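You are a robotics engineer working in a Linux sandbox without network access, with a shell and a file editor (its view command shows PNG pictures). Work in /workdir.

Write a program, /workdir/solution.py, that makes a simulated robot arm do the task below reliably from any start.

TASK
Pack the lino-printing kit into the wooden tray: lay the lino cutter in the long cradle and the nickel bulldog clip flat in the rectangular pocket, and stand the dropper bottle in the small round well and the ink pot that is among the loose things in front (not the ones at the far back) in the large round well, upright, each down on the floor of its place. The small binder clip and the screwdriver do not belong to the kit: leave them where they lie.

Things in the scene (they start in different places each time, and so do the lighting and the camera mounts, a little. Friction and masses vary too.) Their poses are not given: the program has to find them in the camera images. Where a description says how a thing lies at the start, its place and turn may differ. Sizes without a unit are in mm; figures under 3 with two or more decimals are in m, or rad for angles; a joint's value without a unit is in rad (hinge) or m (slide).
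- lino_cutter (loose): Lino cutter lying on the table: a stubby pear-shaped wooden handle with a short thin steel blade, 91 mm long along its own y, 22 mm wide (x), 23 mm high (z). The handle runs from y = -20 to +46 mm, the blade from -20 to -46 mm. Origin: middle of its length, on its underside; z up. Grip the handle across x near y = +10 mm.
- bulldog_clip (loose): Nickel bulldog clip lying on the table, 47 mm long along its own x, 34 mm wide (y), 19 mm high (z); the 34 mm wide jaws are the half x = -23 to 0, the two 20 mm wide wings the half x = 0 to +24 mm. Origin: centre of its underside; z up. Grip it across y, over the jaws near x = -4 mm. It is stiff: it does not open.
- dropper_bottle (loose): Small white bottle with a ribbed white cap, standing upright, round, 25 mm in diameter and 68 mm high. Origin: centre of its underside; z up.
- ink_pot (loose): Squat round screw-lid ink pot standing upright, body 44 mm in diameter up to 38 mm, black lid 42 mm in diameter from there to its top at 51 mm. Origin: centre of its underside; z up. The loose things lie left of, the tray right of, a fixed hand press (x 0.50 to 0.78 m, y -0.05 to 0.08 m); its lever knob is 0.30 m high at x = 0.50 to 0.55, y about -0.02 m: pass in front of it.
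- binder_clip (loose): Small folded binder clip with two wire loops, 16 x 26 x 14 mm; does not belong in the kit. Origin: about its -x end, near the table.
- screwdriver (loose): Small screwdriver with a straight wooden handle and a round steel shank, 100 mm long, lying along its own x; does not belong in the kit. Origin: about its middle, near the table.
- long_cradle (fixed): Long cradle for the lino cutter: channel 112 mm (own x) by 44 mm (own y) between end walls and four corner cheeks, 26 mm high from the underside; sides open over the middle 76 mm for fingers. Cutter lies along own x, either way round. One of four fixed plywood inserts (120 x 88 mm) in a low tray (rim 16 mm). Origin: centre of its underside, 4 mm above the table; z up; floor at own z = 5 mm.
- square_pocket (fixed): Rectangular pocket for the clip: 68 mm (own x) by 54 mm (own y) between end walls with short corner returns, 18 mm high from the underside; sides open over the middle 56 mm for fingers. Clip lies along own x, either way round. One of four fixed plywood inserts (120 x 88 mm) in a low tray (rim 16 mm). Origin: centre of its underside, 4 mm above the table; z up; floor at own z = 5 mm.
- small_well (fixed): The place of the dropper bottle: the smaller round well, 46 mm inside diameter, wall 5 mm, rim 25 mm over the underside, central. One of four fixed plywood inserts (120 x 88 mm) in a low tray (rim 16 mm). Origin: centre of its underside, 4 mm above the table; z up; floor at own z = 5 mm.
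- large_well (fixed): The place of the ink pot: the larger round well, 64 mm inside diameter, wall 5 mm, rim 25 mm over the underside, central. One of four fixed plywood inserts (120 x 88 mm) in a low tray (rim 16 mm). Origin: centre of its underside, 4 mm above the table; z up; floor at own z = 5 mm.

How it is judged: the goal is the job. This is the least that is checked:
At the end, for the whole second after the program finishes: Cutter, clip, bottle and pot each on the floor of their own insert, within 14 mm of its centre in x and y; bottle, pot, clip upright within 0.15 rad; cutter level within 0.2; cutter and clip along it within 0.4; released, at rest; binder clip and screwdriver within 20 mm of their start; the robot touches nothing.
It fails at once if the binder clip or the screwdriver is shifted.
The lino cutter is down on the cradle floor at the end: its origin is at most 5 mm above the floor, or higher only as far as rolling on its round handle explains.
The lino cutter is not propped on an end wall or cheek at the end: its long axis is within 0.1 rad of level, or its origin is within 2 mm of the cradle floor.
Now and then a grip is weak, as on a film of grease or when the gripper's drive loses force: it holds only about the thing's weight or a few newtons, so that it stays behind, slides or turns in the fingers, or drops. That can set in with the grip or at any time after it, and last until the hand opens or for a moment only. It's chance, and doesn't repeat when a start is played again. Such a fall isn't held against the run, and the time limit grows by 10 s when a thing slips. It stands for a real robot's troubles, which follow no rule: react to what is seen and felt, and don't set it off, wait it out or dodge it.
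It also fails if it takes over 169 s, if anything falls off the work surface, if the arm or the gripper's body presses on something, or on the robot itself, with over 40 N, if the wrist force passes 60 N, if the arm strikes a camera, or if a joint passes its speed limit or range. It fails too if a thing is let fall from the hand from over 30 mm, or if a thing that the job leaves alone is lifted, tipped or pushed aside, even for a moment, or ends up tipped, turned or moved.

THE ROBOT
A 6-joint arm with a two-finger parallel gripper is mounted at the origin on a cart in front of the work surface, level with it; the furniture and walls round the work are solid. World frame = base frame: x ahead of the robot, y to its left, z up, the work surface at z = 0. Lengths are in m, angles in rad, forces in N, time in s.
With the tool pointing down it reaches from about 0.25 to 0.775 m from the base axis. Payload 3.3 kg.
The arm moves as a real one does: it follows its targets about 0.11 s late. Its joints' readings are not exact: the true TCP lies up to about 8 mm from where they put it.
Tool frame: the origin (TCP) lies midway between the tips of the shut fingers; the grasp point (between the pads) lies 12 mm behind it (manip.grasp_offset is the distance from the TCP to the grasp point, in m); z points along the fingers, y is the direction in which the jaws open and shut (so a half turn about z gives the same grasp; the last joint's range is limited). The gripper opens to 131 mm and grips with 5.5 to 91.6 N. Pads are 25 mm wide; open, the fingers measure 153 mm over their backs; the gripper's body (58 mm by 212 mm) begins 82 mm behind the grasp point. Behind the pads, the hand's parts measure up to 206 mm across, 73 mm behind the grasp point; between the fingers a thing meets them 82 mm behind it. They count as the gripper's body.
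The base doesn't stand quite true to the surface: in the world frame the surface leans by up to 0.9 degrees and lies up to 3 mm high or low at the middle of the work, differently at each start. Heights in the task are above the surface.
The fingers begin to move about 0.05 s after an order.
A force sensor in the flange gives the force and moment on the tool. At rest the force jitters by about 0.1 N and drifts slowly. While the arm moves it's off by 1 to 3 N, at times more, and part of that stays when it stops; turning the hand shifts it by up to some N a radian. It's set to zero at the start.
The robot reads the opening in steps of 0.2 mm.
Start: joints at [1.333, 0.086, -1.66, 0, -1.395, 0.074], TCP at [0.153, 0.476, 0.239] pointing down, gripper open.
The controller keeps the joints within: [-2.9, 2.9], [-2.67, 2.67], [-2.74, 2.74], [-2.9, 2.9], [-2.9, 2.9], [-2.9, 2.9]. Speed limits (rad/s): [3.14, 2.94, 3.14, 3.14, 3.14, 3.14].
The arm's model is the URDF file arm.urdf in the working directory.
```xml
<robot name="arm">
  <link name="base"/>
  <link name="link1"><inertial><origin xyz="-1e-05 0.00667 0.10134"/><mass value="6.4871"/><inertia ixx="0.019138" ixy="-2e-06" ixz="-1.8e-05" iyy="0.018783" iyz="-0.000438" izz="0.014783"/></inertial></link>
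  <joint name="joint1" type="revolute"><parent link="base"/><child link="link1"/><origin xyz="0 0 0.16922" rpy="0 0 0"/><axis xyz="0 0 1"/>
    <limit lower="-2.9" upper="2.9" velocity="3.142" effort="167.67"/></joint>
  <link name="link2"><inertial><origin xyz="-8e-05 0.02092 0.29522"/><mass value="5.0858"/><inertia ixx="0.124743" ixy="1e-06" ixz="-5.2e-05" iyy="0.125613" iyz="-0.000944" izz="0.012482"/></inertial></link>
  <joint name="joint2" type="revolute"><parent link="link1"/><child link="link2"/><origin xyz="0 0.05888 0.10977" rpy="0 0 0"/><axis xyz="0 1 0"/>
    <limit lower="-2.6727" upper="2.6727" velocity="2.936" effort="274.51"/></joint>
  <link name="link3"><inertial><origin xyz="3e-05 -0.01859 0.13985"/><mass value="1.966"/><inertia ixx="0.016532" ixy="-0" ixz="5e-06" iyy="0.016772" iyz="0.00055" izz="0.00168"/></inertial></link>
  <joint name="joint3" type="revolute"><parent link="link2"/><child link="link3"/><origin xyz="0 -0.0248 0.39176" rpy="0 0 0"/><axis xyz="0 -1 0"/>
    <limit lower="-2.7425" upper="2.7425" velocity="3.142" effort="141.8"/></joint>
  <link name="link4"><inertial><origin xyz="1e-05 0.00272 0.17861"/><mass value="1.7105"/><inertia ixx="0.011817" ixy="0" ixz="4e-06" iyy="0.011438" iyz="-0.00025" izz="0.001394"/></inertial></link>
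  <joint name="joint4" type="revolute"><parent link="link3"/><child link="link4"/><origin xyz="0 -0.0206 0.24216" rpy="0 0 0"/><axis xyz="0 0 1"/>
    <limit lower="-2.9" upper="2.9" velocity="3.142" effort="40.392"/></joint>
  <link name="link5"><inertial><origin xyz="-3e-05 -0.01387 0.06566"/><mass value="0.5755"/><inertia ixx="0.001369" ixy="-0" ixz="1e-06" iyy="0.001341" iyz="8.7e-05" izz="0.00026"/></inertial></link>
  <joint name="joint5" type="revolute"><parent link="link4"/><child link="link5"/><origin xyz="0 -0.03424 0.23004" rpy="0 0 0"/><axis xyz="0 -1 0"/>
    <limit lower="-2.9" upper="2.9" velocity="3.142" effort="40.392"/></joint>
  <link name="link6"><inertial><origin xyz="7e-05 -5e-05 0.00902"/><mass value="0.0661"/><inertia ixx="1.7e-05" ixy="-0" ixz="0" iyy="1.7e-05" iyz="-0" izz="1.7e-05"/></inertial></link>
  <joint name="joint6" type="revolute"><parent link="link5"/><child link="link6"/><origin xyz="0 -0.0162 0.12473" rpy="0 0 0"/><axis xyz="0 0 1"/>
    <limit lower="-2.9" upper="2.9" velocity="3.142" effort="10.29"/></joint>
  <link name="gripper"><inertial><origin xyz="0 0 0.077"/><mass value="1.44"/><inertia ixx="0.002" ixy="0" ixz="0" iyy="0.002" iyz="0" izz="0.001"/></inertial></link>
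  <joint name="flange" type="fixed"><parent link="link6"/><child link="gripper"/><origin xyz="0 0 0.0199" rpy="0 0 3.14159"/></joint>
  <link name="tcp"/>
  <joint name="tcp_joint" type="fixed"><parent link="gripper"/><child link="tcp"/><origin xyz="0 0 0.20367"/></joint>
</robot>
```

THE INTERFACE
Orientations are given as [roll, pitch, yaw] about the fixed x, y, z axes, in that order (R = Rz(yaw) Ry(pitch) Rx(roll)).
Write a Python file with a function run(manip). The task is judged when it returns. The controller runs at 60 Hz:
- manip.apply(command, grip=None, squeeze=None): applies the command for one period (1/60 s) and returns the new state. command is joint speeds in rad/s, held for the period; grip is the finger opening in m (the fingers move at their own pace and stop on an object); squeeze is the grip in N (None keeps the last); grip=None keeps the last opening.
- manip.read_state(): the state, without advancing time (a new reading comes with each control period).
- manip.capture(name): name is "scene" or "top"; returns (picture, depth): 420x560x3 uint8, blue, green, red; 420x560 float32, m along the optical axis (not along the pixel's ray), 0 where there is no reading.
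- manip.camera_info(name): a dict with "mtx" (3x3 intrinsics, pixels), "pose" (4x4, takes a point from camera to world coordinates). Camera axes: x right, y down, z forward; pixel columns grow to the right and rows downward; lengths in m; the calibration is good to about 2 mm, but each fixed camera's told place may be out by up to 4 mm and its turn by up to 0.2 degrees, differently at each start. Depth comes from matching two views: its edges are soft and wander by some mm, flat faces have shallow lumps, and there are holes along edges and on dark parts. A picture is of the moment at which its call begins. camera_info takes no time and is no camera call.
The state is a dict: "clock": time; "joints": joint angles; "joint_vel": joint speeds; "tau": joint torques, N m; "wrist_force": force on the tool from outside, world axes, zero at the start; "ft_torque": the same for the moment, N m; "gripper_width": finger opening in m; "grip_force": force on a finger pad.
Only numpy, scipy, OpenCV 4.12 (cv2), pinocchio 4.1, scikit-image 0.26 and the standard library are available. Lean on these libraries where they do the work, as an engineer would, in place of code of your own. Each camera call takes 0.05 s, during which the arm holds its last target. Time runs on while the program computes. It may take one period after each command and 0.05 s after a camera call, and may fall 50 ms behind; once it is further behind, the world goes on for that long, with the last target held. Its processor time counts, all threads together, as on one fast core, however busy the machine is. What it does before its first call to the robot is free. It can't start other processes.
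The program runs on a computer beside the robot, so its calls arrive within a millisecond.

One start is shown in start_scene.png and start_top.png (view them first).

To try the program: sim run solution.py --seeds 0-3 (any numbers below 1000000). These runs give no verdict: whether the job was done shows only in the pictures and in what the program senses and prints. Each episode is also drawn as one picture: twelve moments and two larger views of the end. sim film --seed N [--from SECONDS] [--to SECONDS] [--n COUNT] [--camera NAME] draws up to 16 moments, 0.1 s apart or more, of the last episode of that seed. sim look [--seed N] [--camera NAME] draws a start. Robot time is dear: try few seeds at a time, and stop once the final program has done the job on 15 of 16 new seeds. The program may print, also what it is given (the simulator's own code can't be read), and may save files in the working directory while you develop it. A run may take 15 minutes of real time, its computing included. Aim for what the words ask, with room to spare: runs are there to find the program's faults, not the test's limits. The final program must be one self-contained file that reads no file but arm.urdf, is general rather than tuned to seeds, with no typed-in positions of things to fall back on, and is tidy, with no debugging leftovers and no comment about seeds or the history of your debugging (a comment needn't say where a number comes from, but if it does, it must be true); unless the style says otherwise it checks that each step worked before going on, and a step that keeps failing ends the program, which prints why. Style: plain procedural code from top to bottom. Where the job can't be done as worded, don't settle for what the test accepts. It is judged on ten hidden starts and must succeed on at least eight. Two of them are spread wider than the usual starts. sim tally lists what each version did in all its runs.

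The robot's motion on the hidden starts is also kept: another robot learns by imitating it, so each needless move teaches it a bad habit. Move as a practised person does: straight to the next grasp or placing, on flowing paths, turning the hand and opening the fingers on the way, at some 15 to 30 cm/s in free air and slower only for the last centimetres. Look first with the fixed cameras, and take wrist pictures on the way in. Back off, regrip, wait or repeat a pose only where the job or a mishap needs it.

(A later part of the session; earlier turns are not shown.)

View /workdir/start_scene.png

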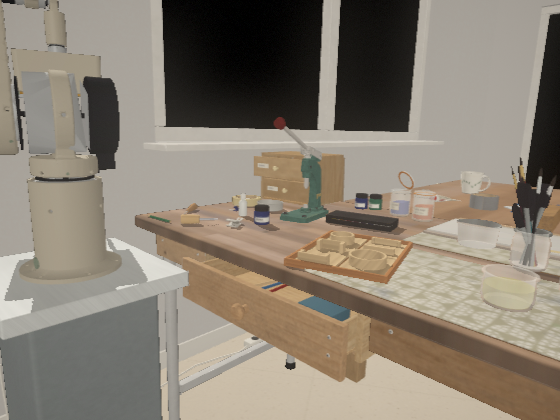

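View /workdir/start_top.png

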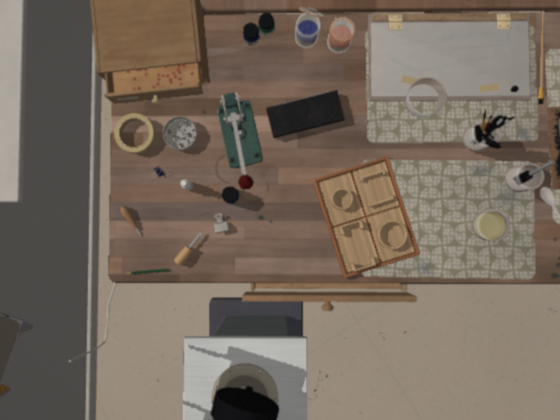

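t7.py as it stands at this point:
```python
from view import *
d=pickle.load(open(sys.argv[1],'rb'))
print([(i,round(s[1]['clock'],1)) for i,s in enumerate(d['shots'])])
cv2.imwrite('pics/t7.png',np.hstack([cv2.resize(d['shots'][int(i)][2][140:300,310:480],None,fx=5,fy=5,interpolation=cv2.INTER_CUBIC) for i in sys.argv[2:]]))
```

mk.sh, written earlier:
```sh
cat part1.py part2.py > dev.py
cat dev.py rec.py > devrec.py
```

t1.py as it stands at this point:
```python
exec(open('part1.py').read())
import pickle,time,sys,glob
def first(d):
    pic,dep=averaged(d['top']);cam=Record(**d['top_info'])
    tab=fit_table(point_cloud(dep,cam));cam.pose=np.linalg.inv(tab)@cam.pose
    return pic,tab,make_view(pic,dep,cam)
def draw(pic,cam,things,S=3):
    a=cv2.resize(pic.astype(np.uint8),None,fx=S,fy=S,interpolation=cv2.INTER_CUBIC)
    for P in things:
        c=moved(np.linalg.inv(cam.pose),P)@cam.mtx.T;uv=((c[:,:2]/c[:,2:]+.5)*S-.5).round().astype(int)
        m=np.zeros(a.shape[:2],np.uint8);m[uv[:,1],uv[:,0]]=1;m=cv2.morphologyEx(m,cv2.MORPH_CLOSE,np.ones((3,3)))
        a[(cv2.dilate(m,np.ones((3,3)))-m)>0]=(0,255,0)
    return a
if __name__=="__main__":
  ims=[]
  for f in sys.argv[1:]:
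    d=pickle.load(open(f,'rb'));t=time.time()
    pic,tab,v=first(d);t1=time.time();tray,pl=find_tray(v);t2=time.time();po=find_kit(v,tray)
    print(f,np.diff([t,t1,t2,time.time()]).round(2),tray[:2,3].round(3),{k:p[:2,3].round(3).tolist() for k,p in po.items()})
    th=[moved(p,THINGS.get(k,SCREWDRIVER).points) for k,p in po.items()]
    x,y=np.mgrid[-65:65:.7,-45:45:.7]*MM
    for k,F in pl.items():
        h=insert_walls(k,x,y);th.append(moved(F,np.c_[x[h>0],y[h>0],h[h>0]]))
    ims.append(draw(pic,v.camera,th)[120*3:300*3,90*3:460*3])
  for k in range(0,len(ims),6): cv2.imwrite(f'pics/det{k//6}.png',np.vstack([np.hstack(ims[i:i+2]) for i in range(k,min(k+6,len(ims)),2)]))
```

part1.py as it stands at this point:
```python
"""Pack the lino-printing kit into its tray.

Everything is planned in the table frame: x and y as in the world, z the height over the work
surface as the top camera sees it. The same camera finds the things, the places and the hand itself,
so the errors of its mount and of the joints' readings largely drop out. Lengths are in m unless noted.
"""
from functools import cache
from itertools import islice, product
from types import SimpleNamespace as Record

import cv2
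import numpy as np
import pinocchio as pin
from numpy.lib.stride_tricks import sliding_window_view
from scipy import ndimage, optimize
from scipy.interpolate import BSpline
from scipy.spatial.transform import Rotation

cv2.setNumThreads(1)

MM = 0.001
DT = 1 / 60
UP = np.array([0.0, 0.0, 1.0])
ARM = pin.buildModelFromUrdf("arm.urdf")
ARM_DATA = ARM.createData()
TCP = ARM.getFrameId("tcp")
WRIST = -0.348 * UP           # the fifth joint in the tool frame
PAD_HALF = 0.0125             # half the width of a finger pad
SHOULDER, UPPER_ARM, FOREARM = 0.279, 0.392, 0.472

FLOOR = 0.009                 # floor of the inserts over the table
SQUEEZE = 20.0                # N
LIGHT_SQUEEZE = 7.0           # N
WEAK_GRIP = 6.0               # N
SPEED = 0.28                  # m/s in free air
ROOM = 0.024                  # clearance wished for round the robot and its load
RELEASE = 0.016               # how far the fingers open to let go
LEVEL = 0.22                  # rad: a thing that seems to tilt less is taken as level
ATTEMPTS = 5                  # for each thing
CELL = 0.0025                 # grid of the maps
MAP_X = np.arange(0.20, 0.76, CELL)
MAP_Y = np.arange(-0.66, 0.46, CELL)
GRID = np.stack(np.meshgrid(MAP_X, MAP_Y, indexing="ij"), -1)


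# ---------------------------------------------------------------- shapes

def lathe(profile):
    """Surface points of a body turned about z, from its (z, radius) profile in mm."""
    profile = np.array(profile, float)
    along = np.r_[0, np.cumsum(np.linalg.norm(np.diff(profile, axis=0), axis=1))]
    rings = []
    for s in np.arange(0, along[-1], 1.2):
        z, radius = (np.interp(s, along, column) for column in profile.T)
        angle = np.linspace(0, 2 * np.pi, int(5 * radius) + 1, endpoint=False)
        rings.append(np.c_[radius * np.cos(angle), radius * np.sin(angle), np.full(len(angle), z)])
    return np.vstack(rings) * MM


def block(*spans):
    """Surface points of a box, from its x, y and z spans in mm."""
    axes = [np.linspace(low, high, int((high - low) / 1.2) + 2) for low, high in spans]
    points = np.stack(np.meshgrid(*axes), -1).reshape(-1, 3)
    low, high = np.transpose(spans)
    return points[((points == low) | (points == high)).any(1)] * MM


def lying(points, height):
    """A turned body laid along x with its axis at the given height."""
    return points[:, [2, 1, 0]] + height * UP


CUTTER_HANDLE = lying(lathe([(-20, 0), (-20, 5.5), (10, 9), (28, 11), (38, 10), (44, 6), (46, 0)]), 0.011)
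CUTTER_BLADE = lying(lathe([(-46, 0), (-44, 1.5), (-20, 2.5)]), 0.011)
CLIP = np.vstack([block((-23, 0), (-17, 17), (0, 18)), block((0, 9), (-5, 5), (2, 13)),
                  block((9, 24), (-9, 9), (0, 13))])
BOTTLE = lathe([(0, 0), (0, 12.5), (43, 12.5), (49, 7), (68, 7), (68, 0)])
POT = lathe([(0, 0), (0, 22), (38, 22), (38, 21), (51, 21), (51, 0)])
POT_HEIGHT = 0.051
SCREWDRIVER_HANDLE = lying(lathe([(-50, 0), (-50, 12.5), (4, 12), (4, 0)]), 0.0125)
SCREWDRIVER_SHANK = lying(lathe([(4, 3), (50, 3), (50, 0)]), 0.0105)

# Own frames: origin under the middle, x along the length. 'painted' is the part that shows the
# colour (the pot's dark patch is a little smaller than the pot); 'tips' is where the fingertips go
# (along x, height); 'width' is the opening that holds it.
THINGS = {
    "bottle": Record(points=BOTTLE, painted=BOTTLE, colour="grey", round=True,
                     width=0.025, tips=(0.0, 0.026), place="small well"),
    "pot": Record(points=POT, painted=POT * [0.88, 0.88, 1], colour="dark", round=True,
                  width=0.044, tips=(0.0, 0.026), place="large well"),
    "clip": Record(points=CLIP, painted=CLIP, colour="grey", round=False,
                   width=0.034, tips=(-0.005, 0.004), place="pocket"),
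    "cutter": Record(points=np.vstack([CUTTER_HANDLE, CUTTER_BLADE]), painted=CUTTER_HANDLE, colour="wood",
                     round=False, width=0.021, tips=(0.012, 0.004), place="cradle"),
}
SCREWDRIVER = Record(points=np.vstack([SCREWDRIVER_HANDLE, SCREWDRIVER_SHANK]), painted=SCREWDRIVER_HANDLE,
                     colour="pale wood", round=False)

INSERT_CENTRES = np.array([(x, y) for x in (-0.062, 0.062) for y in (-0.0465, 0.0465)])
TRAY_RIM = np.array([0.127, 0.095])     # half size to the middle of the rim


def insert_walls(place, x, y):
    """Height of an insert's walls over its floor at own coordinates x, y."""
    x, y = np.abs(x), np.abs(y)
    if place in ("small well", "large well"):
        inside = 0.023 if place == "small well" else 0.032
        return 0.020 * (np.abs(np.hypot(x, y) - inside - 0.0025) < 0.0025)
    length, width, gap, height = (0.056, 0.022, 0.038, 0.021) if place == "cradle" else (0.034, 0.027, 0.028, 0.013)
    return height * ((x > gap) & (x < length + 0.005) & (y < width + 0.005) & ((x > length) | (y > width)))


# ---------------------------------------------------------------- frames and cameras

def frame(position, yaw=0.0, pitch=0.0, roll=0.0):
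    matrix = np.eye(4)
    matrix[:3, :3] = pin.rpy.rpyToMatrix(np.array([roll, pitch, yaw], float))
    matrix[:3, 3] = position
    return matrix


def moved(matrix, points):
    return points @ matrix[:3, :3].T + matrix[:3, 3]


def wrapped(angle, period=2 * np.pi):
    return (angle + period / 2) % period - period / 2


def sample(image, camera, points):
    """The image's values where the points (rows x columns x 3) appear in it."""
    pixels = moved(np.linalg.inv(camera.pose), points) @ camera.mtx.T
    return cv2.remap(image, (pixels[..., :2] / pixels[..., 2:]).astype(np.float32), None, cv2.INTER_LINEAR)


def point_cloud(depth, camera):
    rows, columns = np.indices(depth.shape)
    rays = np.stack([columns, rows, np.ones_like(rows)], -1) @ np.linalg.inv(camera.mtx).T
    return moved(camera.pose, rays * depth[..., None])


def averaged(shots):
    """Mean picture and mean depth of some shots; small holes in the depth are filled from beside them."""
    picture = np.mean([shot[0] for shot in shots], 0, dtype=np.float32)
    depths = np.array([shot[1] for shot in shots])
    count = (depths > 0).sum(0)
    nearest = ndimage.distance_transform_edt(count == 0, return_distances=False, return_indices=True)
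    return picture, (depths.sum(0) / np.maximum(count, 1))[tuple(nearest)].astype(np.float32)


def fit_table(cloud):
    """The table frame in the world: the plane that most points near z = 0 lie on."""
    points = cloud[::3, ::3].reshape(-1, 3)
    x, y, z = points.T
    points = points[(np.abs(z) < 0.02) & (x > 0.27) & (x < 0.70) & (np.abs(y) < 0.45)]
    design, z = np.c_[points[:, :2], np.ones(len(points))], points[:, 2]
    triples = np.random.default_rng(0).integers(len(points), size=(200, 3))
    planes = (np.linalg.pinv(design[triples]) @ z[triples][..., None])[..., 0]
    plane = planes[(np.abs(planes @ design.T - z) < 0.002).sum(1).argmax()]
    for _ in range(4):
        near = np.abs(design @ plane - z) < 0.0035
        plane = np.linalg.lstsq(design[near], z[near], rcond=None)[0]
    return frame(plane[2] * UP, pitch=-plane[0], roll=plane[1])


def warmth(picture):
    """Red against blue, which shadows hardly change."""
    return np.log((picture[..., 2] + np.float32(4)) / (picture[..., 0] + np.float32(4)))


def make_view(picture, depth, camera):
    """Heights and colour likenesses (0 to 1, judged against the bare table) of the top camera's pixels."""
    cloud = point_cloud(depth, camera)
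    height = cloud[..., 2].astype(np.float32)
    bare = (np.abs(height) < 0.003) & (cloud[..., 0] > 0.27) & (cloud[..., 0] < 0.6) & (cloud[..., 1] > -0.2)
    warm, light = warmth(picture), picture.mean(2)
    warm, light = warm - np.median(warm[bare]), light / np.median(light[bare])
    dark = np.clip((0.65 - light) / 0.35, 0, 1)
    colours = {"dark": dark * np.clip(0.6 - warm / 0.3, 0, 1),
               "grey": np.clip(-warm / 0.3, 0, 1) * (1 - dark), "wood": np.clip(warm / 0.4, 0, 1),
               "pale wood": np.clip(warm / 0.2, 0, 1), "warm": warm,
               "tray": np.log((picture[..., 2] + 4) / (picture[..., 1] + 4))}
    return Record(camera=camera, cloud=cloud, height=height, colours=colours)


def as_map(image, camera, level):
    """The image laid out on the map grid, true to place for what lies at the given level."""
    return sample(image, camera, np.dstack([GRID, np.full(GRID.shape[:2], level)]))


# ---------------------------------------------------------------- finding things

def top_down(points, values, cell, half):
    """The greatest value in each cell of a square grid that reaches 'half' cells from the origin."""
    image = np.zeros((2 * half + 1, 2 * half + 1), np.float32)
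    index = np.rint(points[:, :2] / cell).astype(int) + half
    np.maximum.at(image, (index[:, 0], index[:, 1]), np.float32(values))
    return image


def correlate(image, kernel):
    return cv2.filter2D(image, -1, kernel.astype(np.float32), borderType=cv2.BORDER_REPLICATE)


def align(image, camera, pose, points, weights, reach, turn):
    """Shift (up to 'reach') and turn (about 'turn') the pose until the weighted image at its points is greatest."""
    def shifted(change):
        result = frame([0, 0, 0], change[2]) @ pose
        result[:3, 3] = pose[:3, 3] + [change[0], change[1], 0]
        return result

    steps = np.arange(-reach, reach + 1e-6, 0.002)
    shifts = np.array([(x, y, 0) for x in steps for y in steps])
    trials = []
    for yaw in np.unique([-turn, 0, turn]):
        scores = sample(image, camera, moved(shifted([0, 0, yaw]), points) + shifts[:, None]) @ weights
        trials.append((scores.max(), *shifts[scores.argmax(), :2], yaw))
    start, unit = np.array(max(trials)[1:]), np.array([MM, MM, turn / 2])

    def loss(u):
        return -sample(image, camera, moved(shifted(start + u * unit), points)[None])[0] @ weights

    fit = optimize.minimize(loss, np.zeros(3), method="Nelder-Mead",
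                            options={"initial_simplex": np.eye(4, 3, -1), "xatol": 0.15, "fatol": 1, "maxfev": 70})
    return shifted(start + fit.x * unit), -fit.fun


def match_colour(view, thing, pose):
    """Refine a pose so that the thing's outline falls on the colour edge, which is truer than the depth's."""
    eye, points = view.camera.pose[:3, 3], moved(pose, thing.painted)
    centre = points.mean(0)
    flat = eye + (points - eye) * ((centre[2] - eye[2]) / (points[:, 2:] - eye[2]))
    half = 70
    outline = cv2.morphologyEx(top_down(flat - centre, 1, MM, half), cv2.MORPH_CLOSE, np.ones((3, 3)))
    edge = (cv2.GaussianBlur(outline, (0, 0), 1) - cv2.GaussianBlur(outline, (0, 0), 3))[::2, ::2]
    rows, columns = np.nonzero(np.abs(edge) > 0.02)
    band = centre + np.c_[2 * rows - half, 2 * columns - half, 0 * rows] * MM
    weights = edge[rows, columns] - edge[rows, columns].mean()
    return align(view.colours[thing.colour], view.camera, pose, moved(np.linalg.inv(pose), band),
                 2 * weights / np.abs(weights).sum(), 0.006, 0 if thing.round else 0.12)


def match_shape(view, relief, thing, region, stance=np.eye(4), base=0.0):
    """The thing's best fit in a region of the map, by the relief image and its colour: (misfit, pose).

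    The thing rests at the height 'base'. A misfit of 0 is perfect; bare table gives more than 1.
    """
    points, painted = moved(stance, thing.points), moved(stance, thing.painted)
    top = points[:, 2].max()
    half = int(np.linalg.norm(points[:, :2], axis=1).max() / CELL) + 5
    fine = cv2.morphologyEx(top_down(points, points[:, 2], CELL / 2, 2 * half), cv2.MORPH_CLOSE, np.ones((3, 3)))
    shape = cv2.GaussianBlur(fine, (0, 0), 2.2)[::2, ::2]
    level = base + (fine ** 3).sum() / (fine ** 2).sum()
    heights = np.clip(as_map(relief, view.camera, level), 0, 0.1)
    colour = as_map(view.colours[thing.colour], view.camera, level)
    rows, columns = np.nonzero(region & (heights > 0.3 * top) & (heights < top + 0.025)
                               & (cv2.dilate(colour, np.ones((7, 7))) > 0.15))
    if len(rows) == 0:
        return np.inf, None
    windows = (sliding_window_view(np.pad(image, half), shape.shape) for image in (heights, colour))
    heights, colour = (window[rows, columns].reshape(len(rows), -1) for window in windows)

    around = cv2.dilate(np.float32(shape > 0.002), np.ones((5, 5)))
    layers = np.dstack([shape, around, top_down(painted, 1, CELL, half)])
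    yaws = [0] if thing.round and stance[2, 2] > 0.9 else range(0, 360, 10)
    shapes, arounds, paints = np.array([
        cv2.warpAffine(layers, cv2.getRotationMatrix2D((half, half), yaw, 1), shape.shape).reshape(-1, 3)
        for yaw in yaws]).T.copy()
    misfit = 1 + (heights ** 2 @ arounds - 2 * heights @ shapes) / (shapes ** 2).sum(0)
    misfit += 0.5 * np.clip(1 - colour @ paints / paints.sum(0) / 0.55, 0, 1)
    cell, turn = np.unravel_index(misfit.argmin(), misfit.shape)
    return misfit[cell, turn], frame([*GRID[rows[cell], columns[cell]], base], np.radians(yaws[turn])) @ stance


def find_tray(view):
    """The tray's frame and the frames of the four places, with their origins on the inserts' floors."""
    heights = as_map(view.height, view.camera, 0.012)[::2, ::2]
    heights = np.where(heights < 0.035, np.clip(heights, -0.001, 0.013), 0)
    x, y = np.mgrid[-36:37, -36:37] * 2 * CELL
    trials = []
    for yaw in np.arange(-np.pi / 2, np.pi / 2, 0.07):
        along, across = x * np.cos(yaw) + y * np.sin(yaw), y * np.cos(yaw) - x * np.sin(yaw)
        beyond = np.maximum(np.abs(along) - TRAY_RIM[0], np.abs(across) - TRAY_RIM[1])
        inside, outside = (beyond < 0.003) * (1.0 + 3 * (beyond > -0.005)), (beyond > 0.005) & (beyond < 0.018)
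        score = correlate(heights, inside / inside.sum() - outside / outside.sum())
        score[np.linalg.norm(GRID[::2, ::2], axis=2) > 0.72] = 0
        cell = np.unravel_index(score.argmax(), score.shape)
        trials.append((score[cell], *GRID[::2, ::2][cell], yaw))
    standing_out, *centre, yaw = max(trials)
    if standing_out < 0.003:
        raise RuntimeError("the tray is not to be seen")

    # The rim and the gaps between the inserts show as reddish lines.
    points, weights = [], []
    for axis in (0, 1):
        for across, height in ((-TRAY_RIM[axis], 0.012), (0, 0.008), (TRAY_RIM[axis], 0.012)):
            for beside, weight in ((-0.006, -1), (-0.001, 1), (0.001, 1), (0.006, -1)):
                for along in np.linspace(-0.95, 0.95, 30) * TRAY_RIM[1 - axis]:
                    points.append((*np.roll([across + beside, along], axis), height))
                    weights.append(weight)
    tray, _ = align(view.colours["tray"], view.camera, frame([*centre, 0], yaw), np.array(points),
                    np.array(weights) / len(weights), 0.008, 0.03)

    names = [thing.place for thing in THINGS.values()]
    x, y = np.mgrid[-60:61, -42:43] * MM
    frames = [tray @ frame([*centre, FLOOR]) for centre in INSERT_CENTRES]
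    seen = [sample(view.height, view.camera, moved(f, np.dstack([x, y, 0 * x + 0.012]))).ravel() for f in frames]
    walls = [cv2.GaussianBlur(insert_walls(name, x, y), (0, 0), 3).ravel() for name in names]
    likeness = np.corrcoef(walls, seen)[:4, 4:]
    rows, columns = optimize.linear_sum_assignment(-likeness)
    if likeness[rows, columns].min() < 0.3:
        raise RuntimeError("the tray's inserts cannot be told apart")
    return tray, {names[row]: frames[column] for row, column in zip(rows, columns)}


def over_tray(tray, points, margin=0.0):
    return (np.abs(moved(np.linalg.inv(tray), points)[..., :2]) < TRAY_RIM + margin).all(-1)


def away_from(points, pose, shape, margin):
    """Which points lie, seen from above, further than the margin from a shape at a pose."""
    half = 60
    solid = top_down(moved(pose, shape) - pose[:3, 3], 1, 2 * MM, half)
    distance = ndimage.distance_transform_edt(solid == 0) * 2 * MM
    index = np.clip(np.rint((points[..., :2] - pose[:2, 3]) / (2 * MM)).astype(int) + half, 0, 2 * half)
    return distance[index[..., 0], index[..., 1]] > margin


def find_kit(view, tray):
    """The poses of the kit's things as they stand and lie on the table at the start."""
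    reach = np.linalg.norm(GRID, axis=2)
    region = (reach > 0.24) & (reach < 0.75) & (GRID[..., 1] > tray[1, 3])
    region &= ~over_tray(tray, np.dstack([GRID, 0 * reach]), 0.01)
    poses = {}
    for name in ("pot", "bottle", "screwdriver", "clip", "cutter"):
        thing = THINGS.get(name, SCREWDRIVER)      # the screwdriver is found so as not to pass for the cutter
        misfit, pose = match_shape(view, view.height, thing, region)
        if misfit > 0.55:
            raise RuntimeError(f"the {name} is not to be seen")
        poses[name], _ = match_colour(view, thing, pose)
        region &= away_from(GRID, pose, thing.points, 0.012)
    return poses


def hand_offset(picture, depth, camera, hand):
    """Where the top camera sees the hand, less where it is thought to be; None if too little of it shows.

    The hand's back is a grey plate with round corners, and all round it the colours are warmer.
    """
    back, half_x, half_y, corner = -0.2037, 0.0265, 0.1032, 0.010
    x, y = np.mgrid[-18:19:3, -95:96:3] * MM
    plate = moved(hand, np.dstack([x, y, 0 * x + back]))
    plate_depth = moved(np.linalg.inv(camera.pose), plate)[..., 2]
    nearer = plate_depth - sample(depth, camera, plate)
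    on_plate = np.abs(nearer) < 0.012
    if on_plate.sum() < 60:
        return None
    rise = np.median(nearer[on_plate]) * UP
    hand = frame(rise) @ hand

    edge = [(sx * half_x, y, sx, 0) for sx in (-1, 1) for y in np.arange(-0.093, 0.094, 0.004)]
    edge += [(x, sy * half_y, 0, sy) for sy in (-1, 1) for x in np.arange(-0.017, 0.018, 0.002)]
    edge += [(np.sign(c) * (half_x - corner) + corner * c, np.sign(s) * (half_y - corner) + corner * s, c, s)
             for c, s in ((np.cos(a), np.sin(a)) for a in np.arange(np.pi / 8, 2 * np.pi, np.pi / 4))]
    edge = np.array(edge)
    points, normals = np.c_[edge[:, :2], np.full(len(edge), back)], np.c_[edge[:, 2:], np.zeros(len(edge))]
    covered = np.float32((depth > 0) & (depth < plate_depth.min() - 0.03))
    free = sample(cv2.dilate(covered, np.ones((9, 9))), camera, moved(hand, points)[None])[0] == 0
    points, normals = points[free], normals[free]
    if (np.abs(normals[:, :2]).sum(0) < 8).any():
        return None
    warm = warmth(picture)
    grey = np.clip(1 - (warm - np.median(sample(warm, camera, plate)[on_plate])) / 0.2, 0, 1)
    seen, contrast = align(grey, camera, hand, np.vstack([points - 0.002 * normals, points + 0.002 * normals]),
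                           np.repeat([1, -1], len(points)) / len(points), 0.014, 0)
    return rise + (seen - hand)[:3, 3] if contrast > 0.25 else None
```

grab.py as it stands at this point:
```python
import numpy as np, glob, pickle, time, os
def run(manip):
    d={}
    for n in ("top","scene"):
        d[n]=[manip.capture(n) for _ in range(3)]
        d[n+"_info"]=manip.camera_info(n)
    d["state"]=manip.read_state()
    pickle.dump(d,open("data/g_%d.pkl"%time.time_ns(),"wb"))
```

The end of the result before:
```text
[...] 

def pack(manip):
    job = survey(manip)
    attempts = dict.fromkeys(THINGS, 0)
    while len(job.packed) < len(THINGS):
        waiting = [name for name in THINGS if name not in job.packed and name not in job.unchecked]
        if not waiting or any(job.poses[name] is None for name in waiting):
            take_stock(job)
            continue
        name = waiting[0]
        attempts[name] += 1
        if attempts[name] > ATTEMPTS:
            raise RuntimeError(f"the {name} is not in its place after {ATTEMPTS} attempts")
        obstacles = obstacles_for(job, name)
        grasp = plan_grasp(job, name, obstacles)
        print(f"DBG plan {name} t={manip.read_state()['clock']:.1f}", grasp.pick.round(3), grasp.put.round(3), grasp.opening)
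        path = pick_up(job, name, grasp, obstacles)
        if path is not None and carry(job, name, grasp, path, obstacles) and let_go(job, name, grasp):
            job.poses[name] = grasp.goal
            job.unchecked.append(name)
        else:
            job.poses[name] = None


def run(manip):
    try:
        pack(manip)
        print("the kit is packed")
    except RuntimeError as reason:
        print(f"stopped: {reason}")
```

```bash
cd /workdir && rm -f data/g_*.pkl; sim run grab.py --seeds 207 | tail -5; mv data/g_*.pkl data/s207.pkl; sim run grab.py --seeds 212 | tail -3; mv data/g_*.pkl data/s212.pkl
export OMP_NUM_THREADS=1
cat > t7.py <<'E'
exec(open('t1.py').read().split('if __name__')[0])
d=pickle.load(open('data/s207.pkl','rb'));pic,tab,v=first(d)
h=cv2.applyColorMap(np.uint8(np.clip(v.height/0.04,0,1)*255),cv2.COLORMAP_JET)
cv2.imwrite('pics/a.png',cv2.resize(np.hstack([pic.astype(np.uint8),h]),None,fx=1.7,fy=1.7))
E
python3 t7.py
```

View /workdir/pics/a.png

```text
seed 207: ran (1.6 s)
  peaks (forces smoothed over 0.04 s; joint_speed as a share of its limit): {'wrist_N': 0.02, 'joint_speed': 0.0}
1 run
seed 212: ran (1.6 s)
  peaks (forces smoothed over 0.04 s; joint_speed as a share of its limit): {'wrist_N': 0.04, 'joint_speed': 0.0}
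1 run
```

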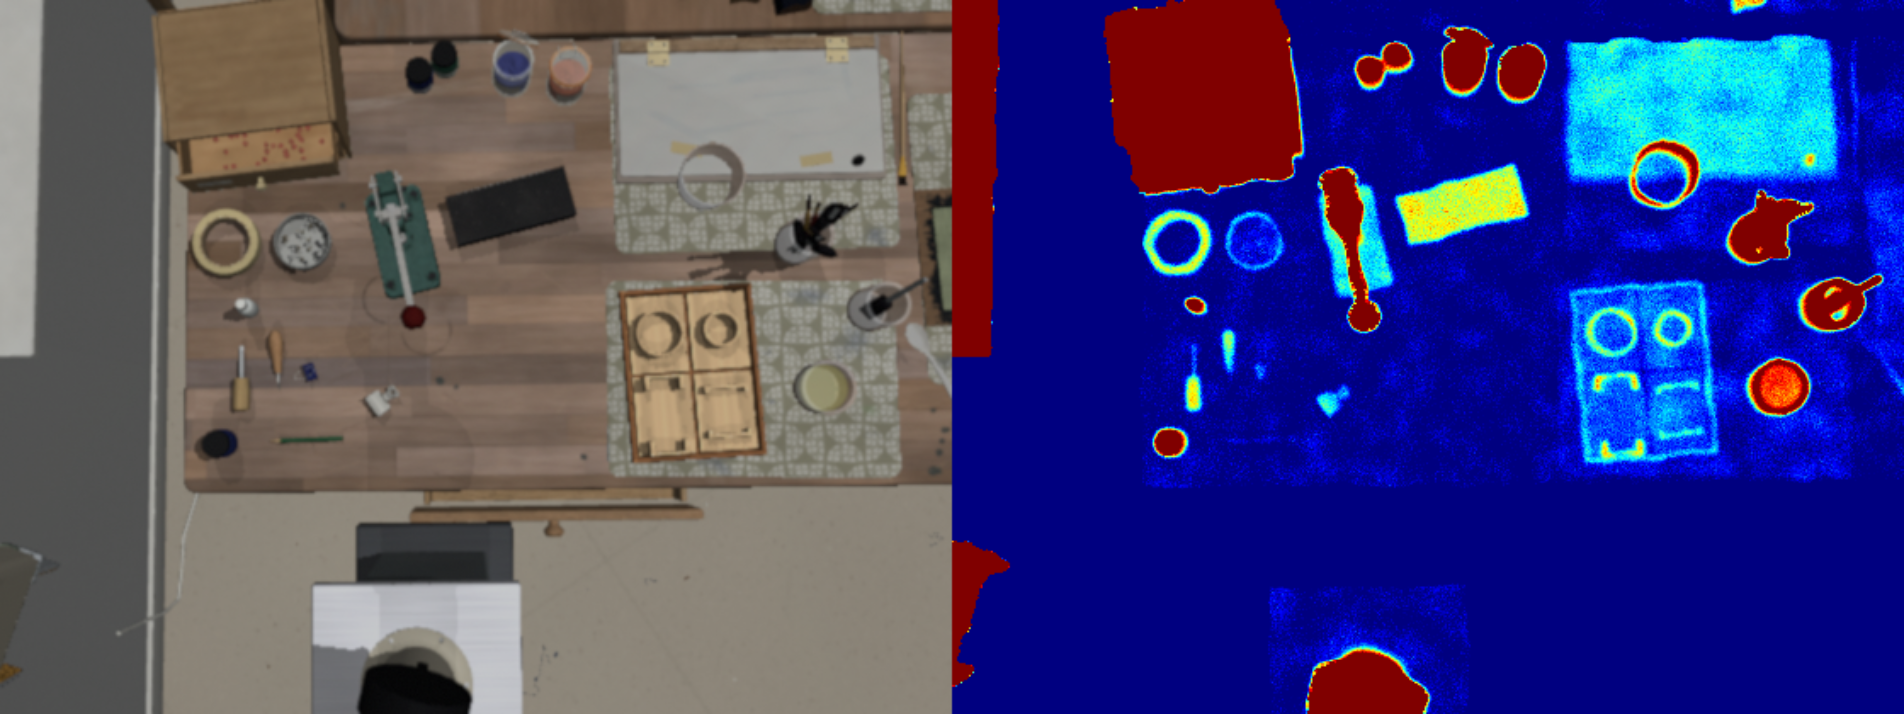

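```bash
cd /workdir && export OMP_NUM_THREADS=1
cat > t7.py <<'E'
src=open('part1.py').read().replace("    if standing_out < 0.003","    print(np.round(sorted(trials)[::-1][:3],4))\n    if standing_out < 0.003").replace("    if likeness[rows, columns].min()","    print(tray[:2,3],np.arctan2(tray[1,0],tray[0,0]),likeness.round(2))\n    if likeness[rows, columns].min()")
exec(open('t1.py').read().split('if __name__')[0].replace("exec(open('part1.py').read())","exec(src)"))
for f in sys.argv[1:]:
  d=pickle.load(open(f,'rb'));pic,tab,v=first(d);print(f)
  try: find_tray(v)
  except RuntimeError as e: print(e)
E
python3 t7.py data/s207.pkl data/s212.pkl data/s[0-5].pkl
```

```text
data/s207.pkl
[[ 0.0047  0.51   -0.43   -1.5708]
 [ 0.0046  0.505  -0.43   -1.5008]
 [ 0.0043  0.47   -0.43    0.0392]]
[ 0.49914953 -0.42847219] -1.5160979377318937 [[-0.02  0.13  0.02  0.09]
 [-0.    0.09  0.16  0.13]
 [ 0.18  0.06  0.3   0.26]
 [-0.35 -0.28 -0.29 -0.27]]
the tray's inserts cannot be told apart
data/s212.pkl
[[ 0.0061  0.47   -0.39    0.1792]
 [ 0.0057  0.47   -0.39    0.2492]
 [ 0.005   0.51   -0.41   -1.3608]]
[ 0.46668188 -0.39128796] 0.19793950376818434 [[-0.23 -0.06  0.86 -0.03]
 [-0.24  0.17  0.04  0.9 ]
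 [-0.    0.79 -0.19  0.21]
 [ 0.72 -0.13 -0.18 -0.2 ]]
data/s0.pkl
[[ 0.0058  0.47   -0.39   -0.3808]
 [ 0.0058  0.47   -0.39   -0.3108]
 [ 0.005   0.43   -0.405   1.2292]]
[ 0.46997659 -0.39029939] -0.33900862551873084 [[-0.14 -0.2   0.86 -0.1 ]
 [ 0.15 -0.24 -0.    0.83]
 [ 0.81  0.02 -0.16  0.28]
 [-0.07  0.73 -0.21 -0.17]]
data/s1.pkl
[[ 0.0067  0.455  -0.31    0.3192]
 [ 0.0055  0.455  -0.31    0.2492]
 [ 0.0055  0.455  -0.305   0.3892]]
[ 0.45579075 -0.30964788] 0.31292515775871743 [[ 0.08 -0.13  0.84 -0.24]
 [ 0.89  0.2   0.09 -0.29]
 [ 0.18  0.77 -0.17 -0.03]
 [-0.27 -0.   -0.22  0.71]]
data/s2.pkl
[[ 0.0055  0.495  -0.41   -0.2408]
 [ 0.0054  0.495  -0.41   -0.3108]
 [ 0.0047  0.535  -0.4     1.2992]]
[ 0.4921731  -0.41089547] -0.28381697288549895 [[ 0.88 -0.2  -0.22  0.13]
 [ 0.01  0.15 -0.25  0.82]
 [-0.23  0.82 -0.02  0.13]
 [-0.27 -0.03  0.77 -0.27]]
data/s3.pkl
[[ 0.0065  0.5    -0.36    0.0392]
 [ 0.006   0.5    -0.36    0.1092]
 [ 0.0055  0.5    -0.36   -0.0308]]
[ 0.49953273 -0.36157375] 0.058606590796586096 [[ 0.88 -0.18 -0.08 -0.22]
 [-0.01 -0.23  0.89  0.07]
 [-0.19  0.01  0.25  0.78]
 [-0.22  0.74 -0.21  0.06]]
data/s4.pkl
[[ 0.0061  0.485  -0.36   -0.1708]
 [ 0.0059  0.485  -0.36   -0.1008]
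 [ 0.0052  0.485  -0.36   -0.2408]]
[ 0.48096636 -0.36374025] -0.1522749728068409 [[-0.22 -0.04 -0.25  0.87]
 [-0.3   0.79  0.08 -0.04]
 [-0.02  0.28  0.78 -0.14]
 [ 0.66 -0.18  0.03 -0.22]]
data/s5.pkl
[[ 0.006   0.5    -0.355  -0.3108]
 [ 0.0057  0.5    -0.35   -0.2408]
 [ 0.005   0.495  -0.355  -0.3808]]
[ 0.49630226 -0.35545079] -0.2951018848892721 [[ 0.17  0.84 -0.23 -0.19]
 [ 0.87 -0.02 -0.27  0.13]
 [ 0.1  -0.17 -0.01  0.81]
 [-0.36 -0.2   0.77 -0.05]]
```

```bash
cd /workdir && export OMP_NUM_THREADS=1
cat > t8.py <<'E'
exec(open('t1.py').read().split('if __name__')[0])
for f in sys.argv[1:]:
  d=pickle.load(open(f,'rb'));pic,tab,view=first(d)
  heights = as_map(view.height, view.camera, 0.012)[::2, ::2]
  heights = np.where(heights < 0.035, np.clip(heights, -0.001, 0.013), 0)
  warm=as_map(view.colours["pale wood"],view.camera,0.012)[::2,::2]
  x, y = np.mgrid[-36:37, -36:37] * 2 * CELL
  out=[]
  for img in (heights/0.013,warm,heights/0.013+warm):
    trials=[]
    for yaw in np.arange(-np.pi / 2, np.pi / 2, 0.07):
        along, across = x * np.cos(yaw) + y * np.sin(yaw), y * np.cos(yaw) - x * np.sin(yaw)
        beyond = np.maximum(np.abs(along) - TRAY_RIM[0], np.abs(across) - TRAY_RIM[1])
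        inside, outside = (beyond < 0.003) * (1.0 + 3 * (beyond > -0.005)), (beyond > 0.005) & (beyond < 0.018)
        score = correlate(np.float32(img), inside / inside.sum() - outside / outside.sum())
        score[np.linalg.norm(GRID[::2, ::2], axis=2) > 0.72] = 0
        cell = np.unravel_index(score.argmax(), score.shape)
        trials.append((score[cell], *GRID[::2, ::2][cell], yaw))
    b=max(trials);s=max(t for t in trials if abs(wrapped(t[3]-b[3],np.pi))>0.5)
    out.append(f"{np.round(b,3)} 2nd {s[0]:.2f}")
  print(f,*out)
E
python3 t8.py data/s*.pkl
```

```text
data/s0.pkl [ 0.445  0.47  -0.39  -0.381] 2nd 0.38 [ 0.543  0.47  -0.39  -0.311] 2nd 0.37 [ 0.986  0.47  -0.39  -0.311] 2nd 0.74
data/s1.pkl [ 0.513  0.455 -0.31   0.319] 2nd 0.39 [ 0.457  0.455 -0.31   0.319] 2nd 0.31 [ 0.97   0.455 -0.31   0.319] 2nd 0.67
data/s10.pkl [ 0.422  0.46  -0.41  -0.241] 2nd 0.36 [ 0.543  0.46  -0.41  -0.241] 2nd 0.35 [ 0.964  0.46  -0.41  -0.241] 2nd 0.66
data/s11.pkl [ 0.405  0.475 -0.405 -0.311] 2nd 0.35 [ 0.546  0.475 -0.405 -0.311] 2nd 0.37 [ 0.951  0.475 -0.405 -0.311] 2nd 0.69
data/s2.pkl [ 0.42   0.495 -0.41  -0.241] 2nd 0.36 [ 0.51   0.495 -0.41  -0.311] 2nd 0.36 [ 0.928  0.495 -0.41  -0.311] 2nd 0.72
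data/s207.pkl [ 0.364  0.51  -0.43  -1.571] 2nd 0.33 [ 0.653  0.465 -0.43   0.039] 2nd 0.41 [ 0.962  0.465 -0.43   0.039] 2nd 0.70
data/s212.pkl [ 0.467  0.47  -0.39   0.179] 2nd 0.38 [ 0.468  0.465 -0.39   0.179] 2nd 0.34 [ 0.915  0.47  -0.39   0.179] 2nd 0.68
data/s3.pkl [ 0.497  0.5   -0.36   0.039] 2nd 0.38 [ 0.593  0.5   -0.36   0.039] 2nd 0.41 [ 1.09   0.5   -0.36   0.039] 2nd 0.77
data/s4.pkl [ 0.466  0.485 -0.36  -0.171] 2nd 0.39 [ 0.196  0.45  -0.33   1.439] 2nd 0.16 [ 0.618  0.48  -0.365 -0.171] 2nd 0.56
data/s5.pkl [ 0.463  0.5   -0.355 -0.311] 2nd 0.36 [ 0.21   0.54  -0.34   1.299] 2nd 0.18 [ 0.644  0.495 -0.355 -0.311] 2nd 0.54
data/s6.pkl [ 0.477  0.51  -0.36  -0.101] 2nd 0.37 [ 0.466  0.51  -0.36  -0.101] 2nd 0.33 [ 0.943  0.51  -0.36  -0.101] 2nd 0.68
data/s7.pkl [ 0.47   0.51  -0.33   0.179] 2nd 0.37 [ 0.221  0.47  -0.31  -1.361] 2nd 0.19 [ 0.661  0.51  -0.33   0.179] 2nd 0.56
data/s8.pkl [ 0.371  0.455 -0.425  0.179] 2nd 0.36 [ 0.283  0.455 -0.425  0.179] 2nd 0.21 [ 0.654  0.455 -0.425  0.179] 2nd 0.54
data/s9.pkl [ 0.405  0.49  -0.41  -0.171] 2nd 0.38 [ 0.4    0.49  -0.41  -0.171] 2nd 0.30 [ 0.805  0.49  -0.41  -0.171] 2nd 0.66
```

```bash
cd /workdir && export OMP_NUM_THREADS=1
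python3 - <<'E'
s=open('part1.py').read()
a=s.index("def find_tray(view):");b=s.index("def over_tray(")
new='''def tray_candidates(view):
    """Rough frames for the tray, a rectangle higher and warmer in colour than its surroundings; likeliest first."""
    heights, wood = (as_map(image, view.camera, 0.012)[::2, ::2] for image in (view.height, view.colours["pale wood"]))
    evidence = np.where(heights < 0.035, np.clip(heights / 0.013, -0.1, 1), 0) + wood
    x, y = np.mgrid[-36:37, -36:37] * 2 * CELL
    trials = []
    for yaw in np.arange(-np.pi / 2, np.pi / 2, 0.07):
        along, across = x * np.cos(yaw) + y * np.sin(yaw), y * np.cos(yaw) - x * np.sin(yaw)
        beyond = np.maximum(np.abs(along) - TRAY_RIM[0], np.abs(across) - TRAY_RIM[1])
        inside, outside = (beyond < 0.003) * (1.0 + 3 * (beyond > -0.005)), (beyond > 0.005) & (beyond < 0.018)
        score = correlate(evidence, inside / inside.sum() - outside / outside.sum())
        score[np.linalg.norm(GRID[::2, ::2], axis=2) > 0.75] = 0
        cell = np.unravel_index(score.argmax(), score.shape)
        trials.append((score[cell], *GRID[::2, ::2][cell], yaw))
    return [frame([*centre, 0], yaw) for _, *centre, yaw in sorted(trials, reverse=True)]


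def find_tray(view):
    """The tray's frame and the frames of the four places, with their origins on the inserts' floors."""
    # The rim and the gaps between the inserts show as reddish lines.
    points, weights = [], []
    for axis in (0, 1):
        for across, height in ((-TRAY_RIM[axis], 0.012), (0, 0.008), (TRAY_RIM[axis], 0.012)):
            for beside, weight in ((-0.006, -1), (-0.001, 1), (0.001, 1), (0.006, -1)):
                for along in np.linspace(-0.95, 0.95, 30) * TRAY_RIM[1 - axis]:
                    points.append((*np.roll([across + beside, along], axis), height))
                    weights.append(weight)
    points, weights = np.array(points), np.array(weights) / len(weights)

    names = [thing.place for thing in THINGS.values()]
    x, y = np.mgrid[-60:61, -42:43] * MM
    walls = [cv2.GaussianBlur(insert_walls(name, x, y), (0, 0), 3).ravel() for name in names]
    for rough in tray_candidates(view):
        tray, _ = align(view.colours["tray"], view.camera, rough, points, weights, 0.010, 0.03)
        frames = [tray @ frame([*centre, FLOOR]) for centre in INSERT_CENTRES]
        seen = [sample(view.height, view.camera, moved(f, np.dstack([x, y, 0 * x + 0.012]))).ravel() for f in frames]
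        likeness = np.corrcoef(walls, seen)[:4, 4:]
        rows, columns = optimize.linear_sum_assignment(-likeness)
        print("DBG tray", tray[:2, 3].round(3), likeness[rows, columns].round(2))
        if likeness[rows, columns].min() > 0.45:
            return tray, {names[row]: frames[column] for row, column in zip(rows, columns)}
    raise RuntimeError("the tray with its four inserts is not to be seen")


'''
s=s[:a]+new+s[b:]
s=s.replace("""        if misfit > 0.55:
            raise RuntimeError(f"the {name} is not to be seen")
        poses[name], _ = match_colour(view, thing, pose)
""","""        if misfit > 0.55:
            raise RuntimeError(f"the {name} is not to be seen")
        poses[name], _ = match_colour(view, thing, pose)
        print(f"DBG {name} {misfit:.2f} {_:.2f} {np.linalg.norm(poses[name][:3, 3] - pose[:3, 3]) * 1e3:.1f} |", end=" ")
""")
open('part1.py','w').write(s)
E
cat mk.sh
cat > grab.py <<'E'
import pickle, time
def run(manip):
    d={"top":[manip.capture("top") for _ in range(5)],"top_info":manip.camera_info("top"),"state":manip.read_state()}
    tag=time.time_ns(); print("tag",tag)
    pickle.dump(d,open("data/g_%d.pkl"%tag,"wb"))
E
rm -f data/p4*.pkl
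for r in 300-303 304-307 308-311 312-315 316-319 320-323 324-327 328-331 332-335; do sim run grab.py --seeds $r | grep -v peaks | tr '\n' ' '; echo; done; ls data/g_* | wc -l
```

```text
cat part1.py part2.py > dev.py
cat dev.py rec.py > devrec.py
grep -v 'print(f\?"DBG' dev.py > solution.py
seed 300: ran (1.55 s)   printed:     tag 1799221700961689137 seed 301: ran (1.55 s)   printed:     tag 1799221703494903484 seed 302: ran (1.55 s)   printed:     tag 1799221700676279946 seed 303: ran (1.55 s)   printed:     tag 1799221703555734768 4 run 
seed 304: ran (1.55 s)   printed:     tag 1799221718365463168 seed 305: ran (1.55 s)   printed:     tag 1799221720192573594 seed 306: ran (1.55 s)   printed:     tag 1799221719817234754 seed 307: ran (1.55 s)   printed:     tag 1799221717847029572 4 run 
seed 308: ran (1.55 s)   printed:     tag 1799221735153886988 seed 309: ran (1.55 s)   printed:     tag 1799221735605814515 seed 310: ran (1.55 s)   printed:     tag 1799221736726394130 seed 311: ran (1.55 s)   printed:     tag 1799221737060876474 4 run 
seed 312: ran (1.55 s)   printed:     tag 1799221751912858882 seed 313: ran (1.55 s)   printed:     tag 1799221751887536310 seed 314: ran (1.55 s)   printed:     tag 1799221753237436526 seed 315: ran (1.55 s)   printed:     tag 1799221751389333681 4 run 
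seed 316: ran (1.55 s)   printed:     tag 1799221768588660442 seed 317: ran (1.55 s)   printed:     tag 1799221769095935668 seed 318: ran (1.55 s)   printed:     tag 1799221769532439822 seed 319: ran (1.55 s)   printed:     tag 1799221771109067309 4 run 
seed 320: ran (1.55 s)   printed:     tag 1799221788705021098 seed 321: ran (1.55 s)   printed:     tag 1799221785786475422 seed 322: ran (1.55 s)   printed:     tag 1799221787864554219 seed 323: ran (1.55 s)   printed:     tag 1799221785345059384 4 run 
seed 324: ran (1.55 s)   printed:     tag 1799221804880883549 seed 325: ran (1.55 s)   printed:     tag 1799221803883801993 seed 326: ran (1.55 s)   printed:     tag 1799221804420153775 seed 327: ran (1.55 s)   printed:     tag 1799221804742059827 4 run 
seed 328: ran (1.55 s)   printed:     tag 1799221820295454781 seed 329: ran (1.55 s)   printed:     tag 1799221821013646483 seed 330: ran (1.55 s)   printed:     tag 1799221819817868782 seed 331: ran (1.55 s)   printed:     tag 1799221819279466568 4 run 
seed 332: ran (1.55 s)   printed:     tag 1799221832368150686 seed 333: ran (1.55 s)   printed:     tag 1799221832667401098 seed 334: ran (1.55 s)   printed:     tag 1799221832780809808 seed 335: ran (1.55 s)   printed:     tag 1799221831031237370 4 run 
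36
```

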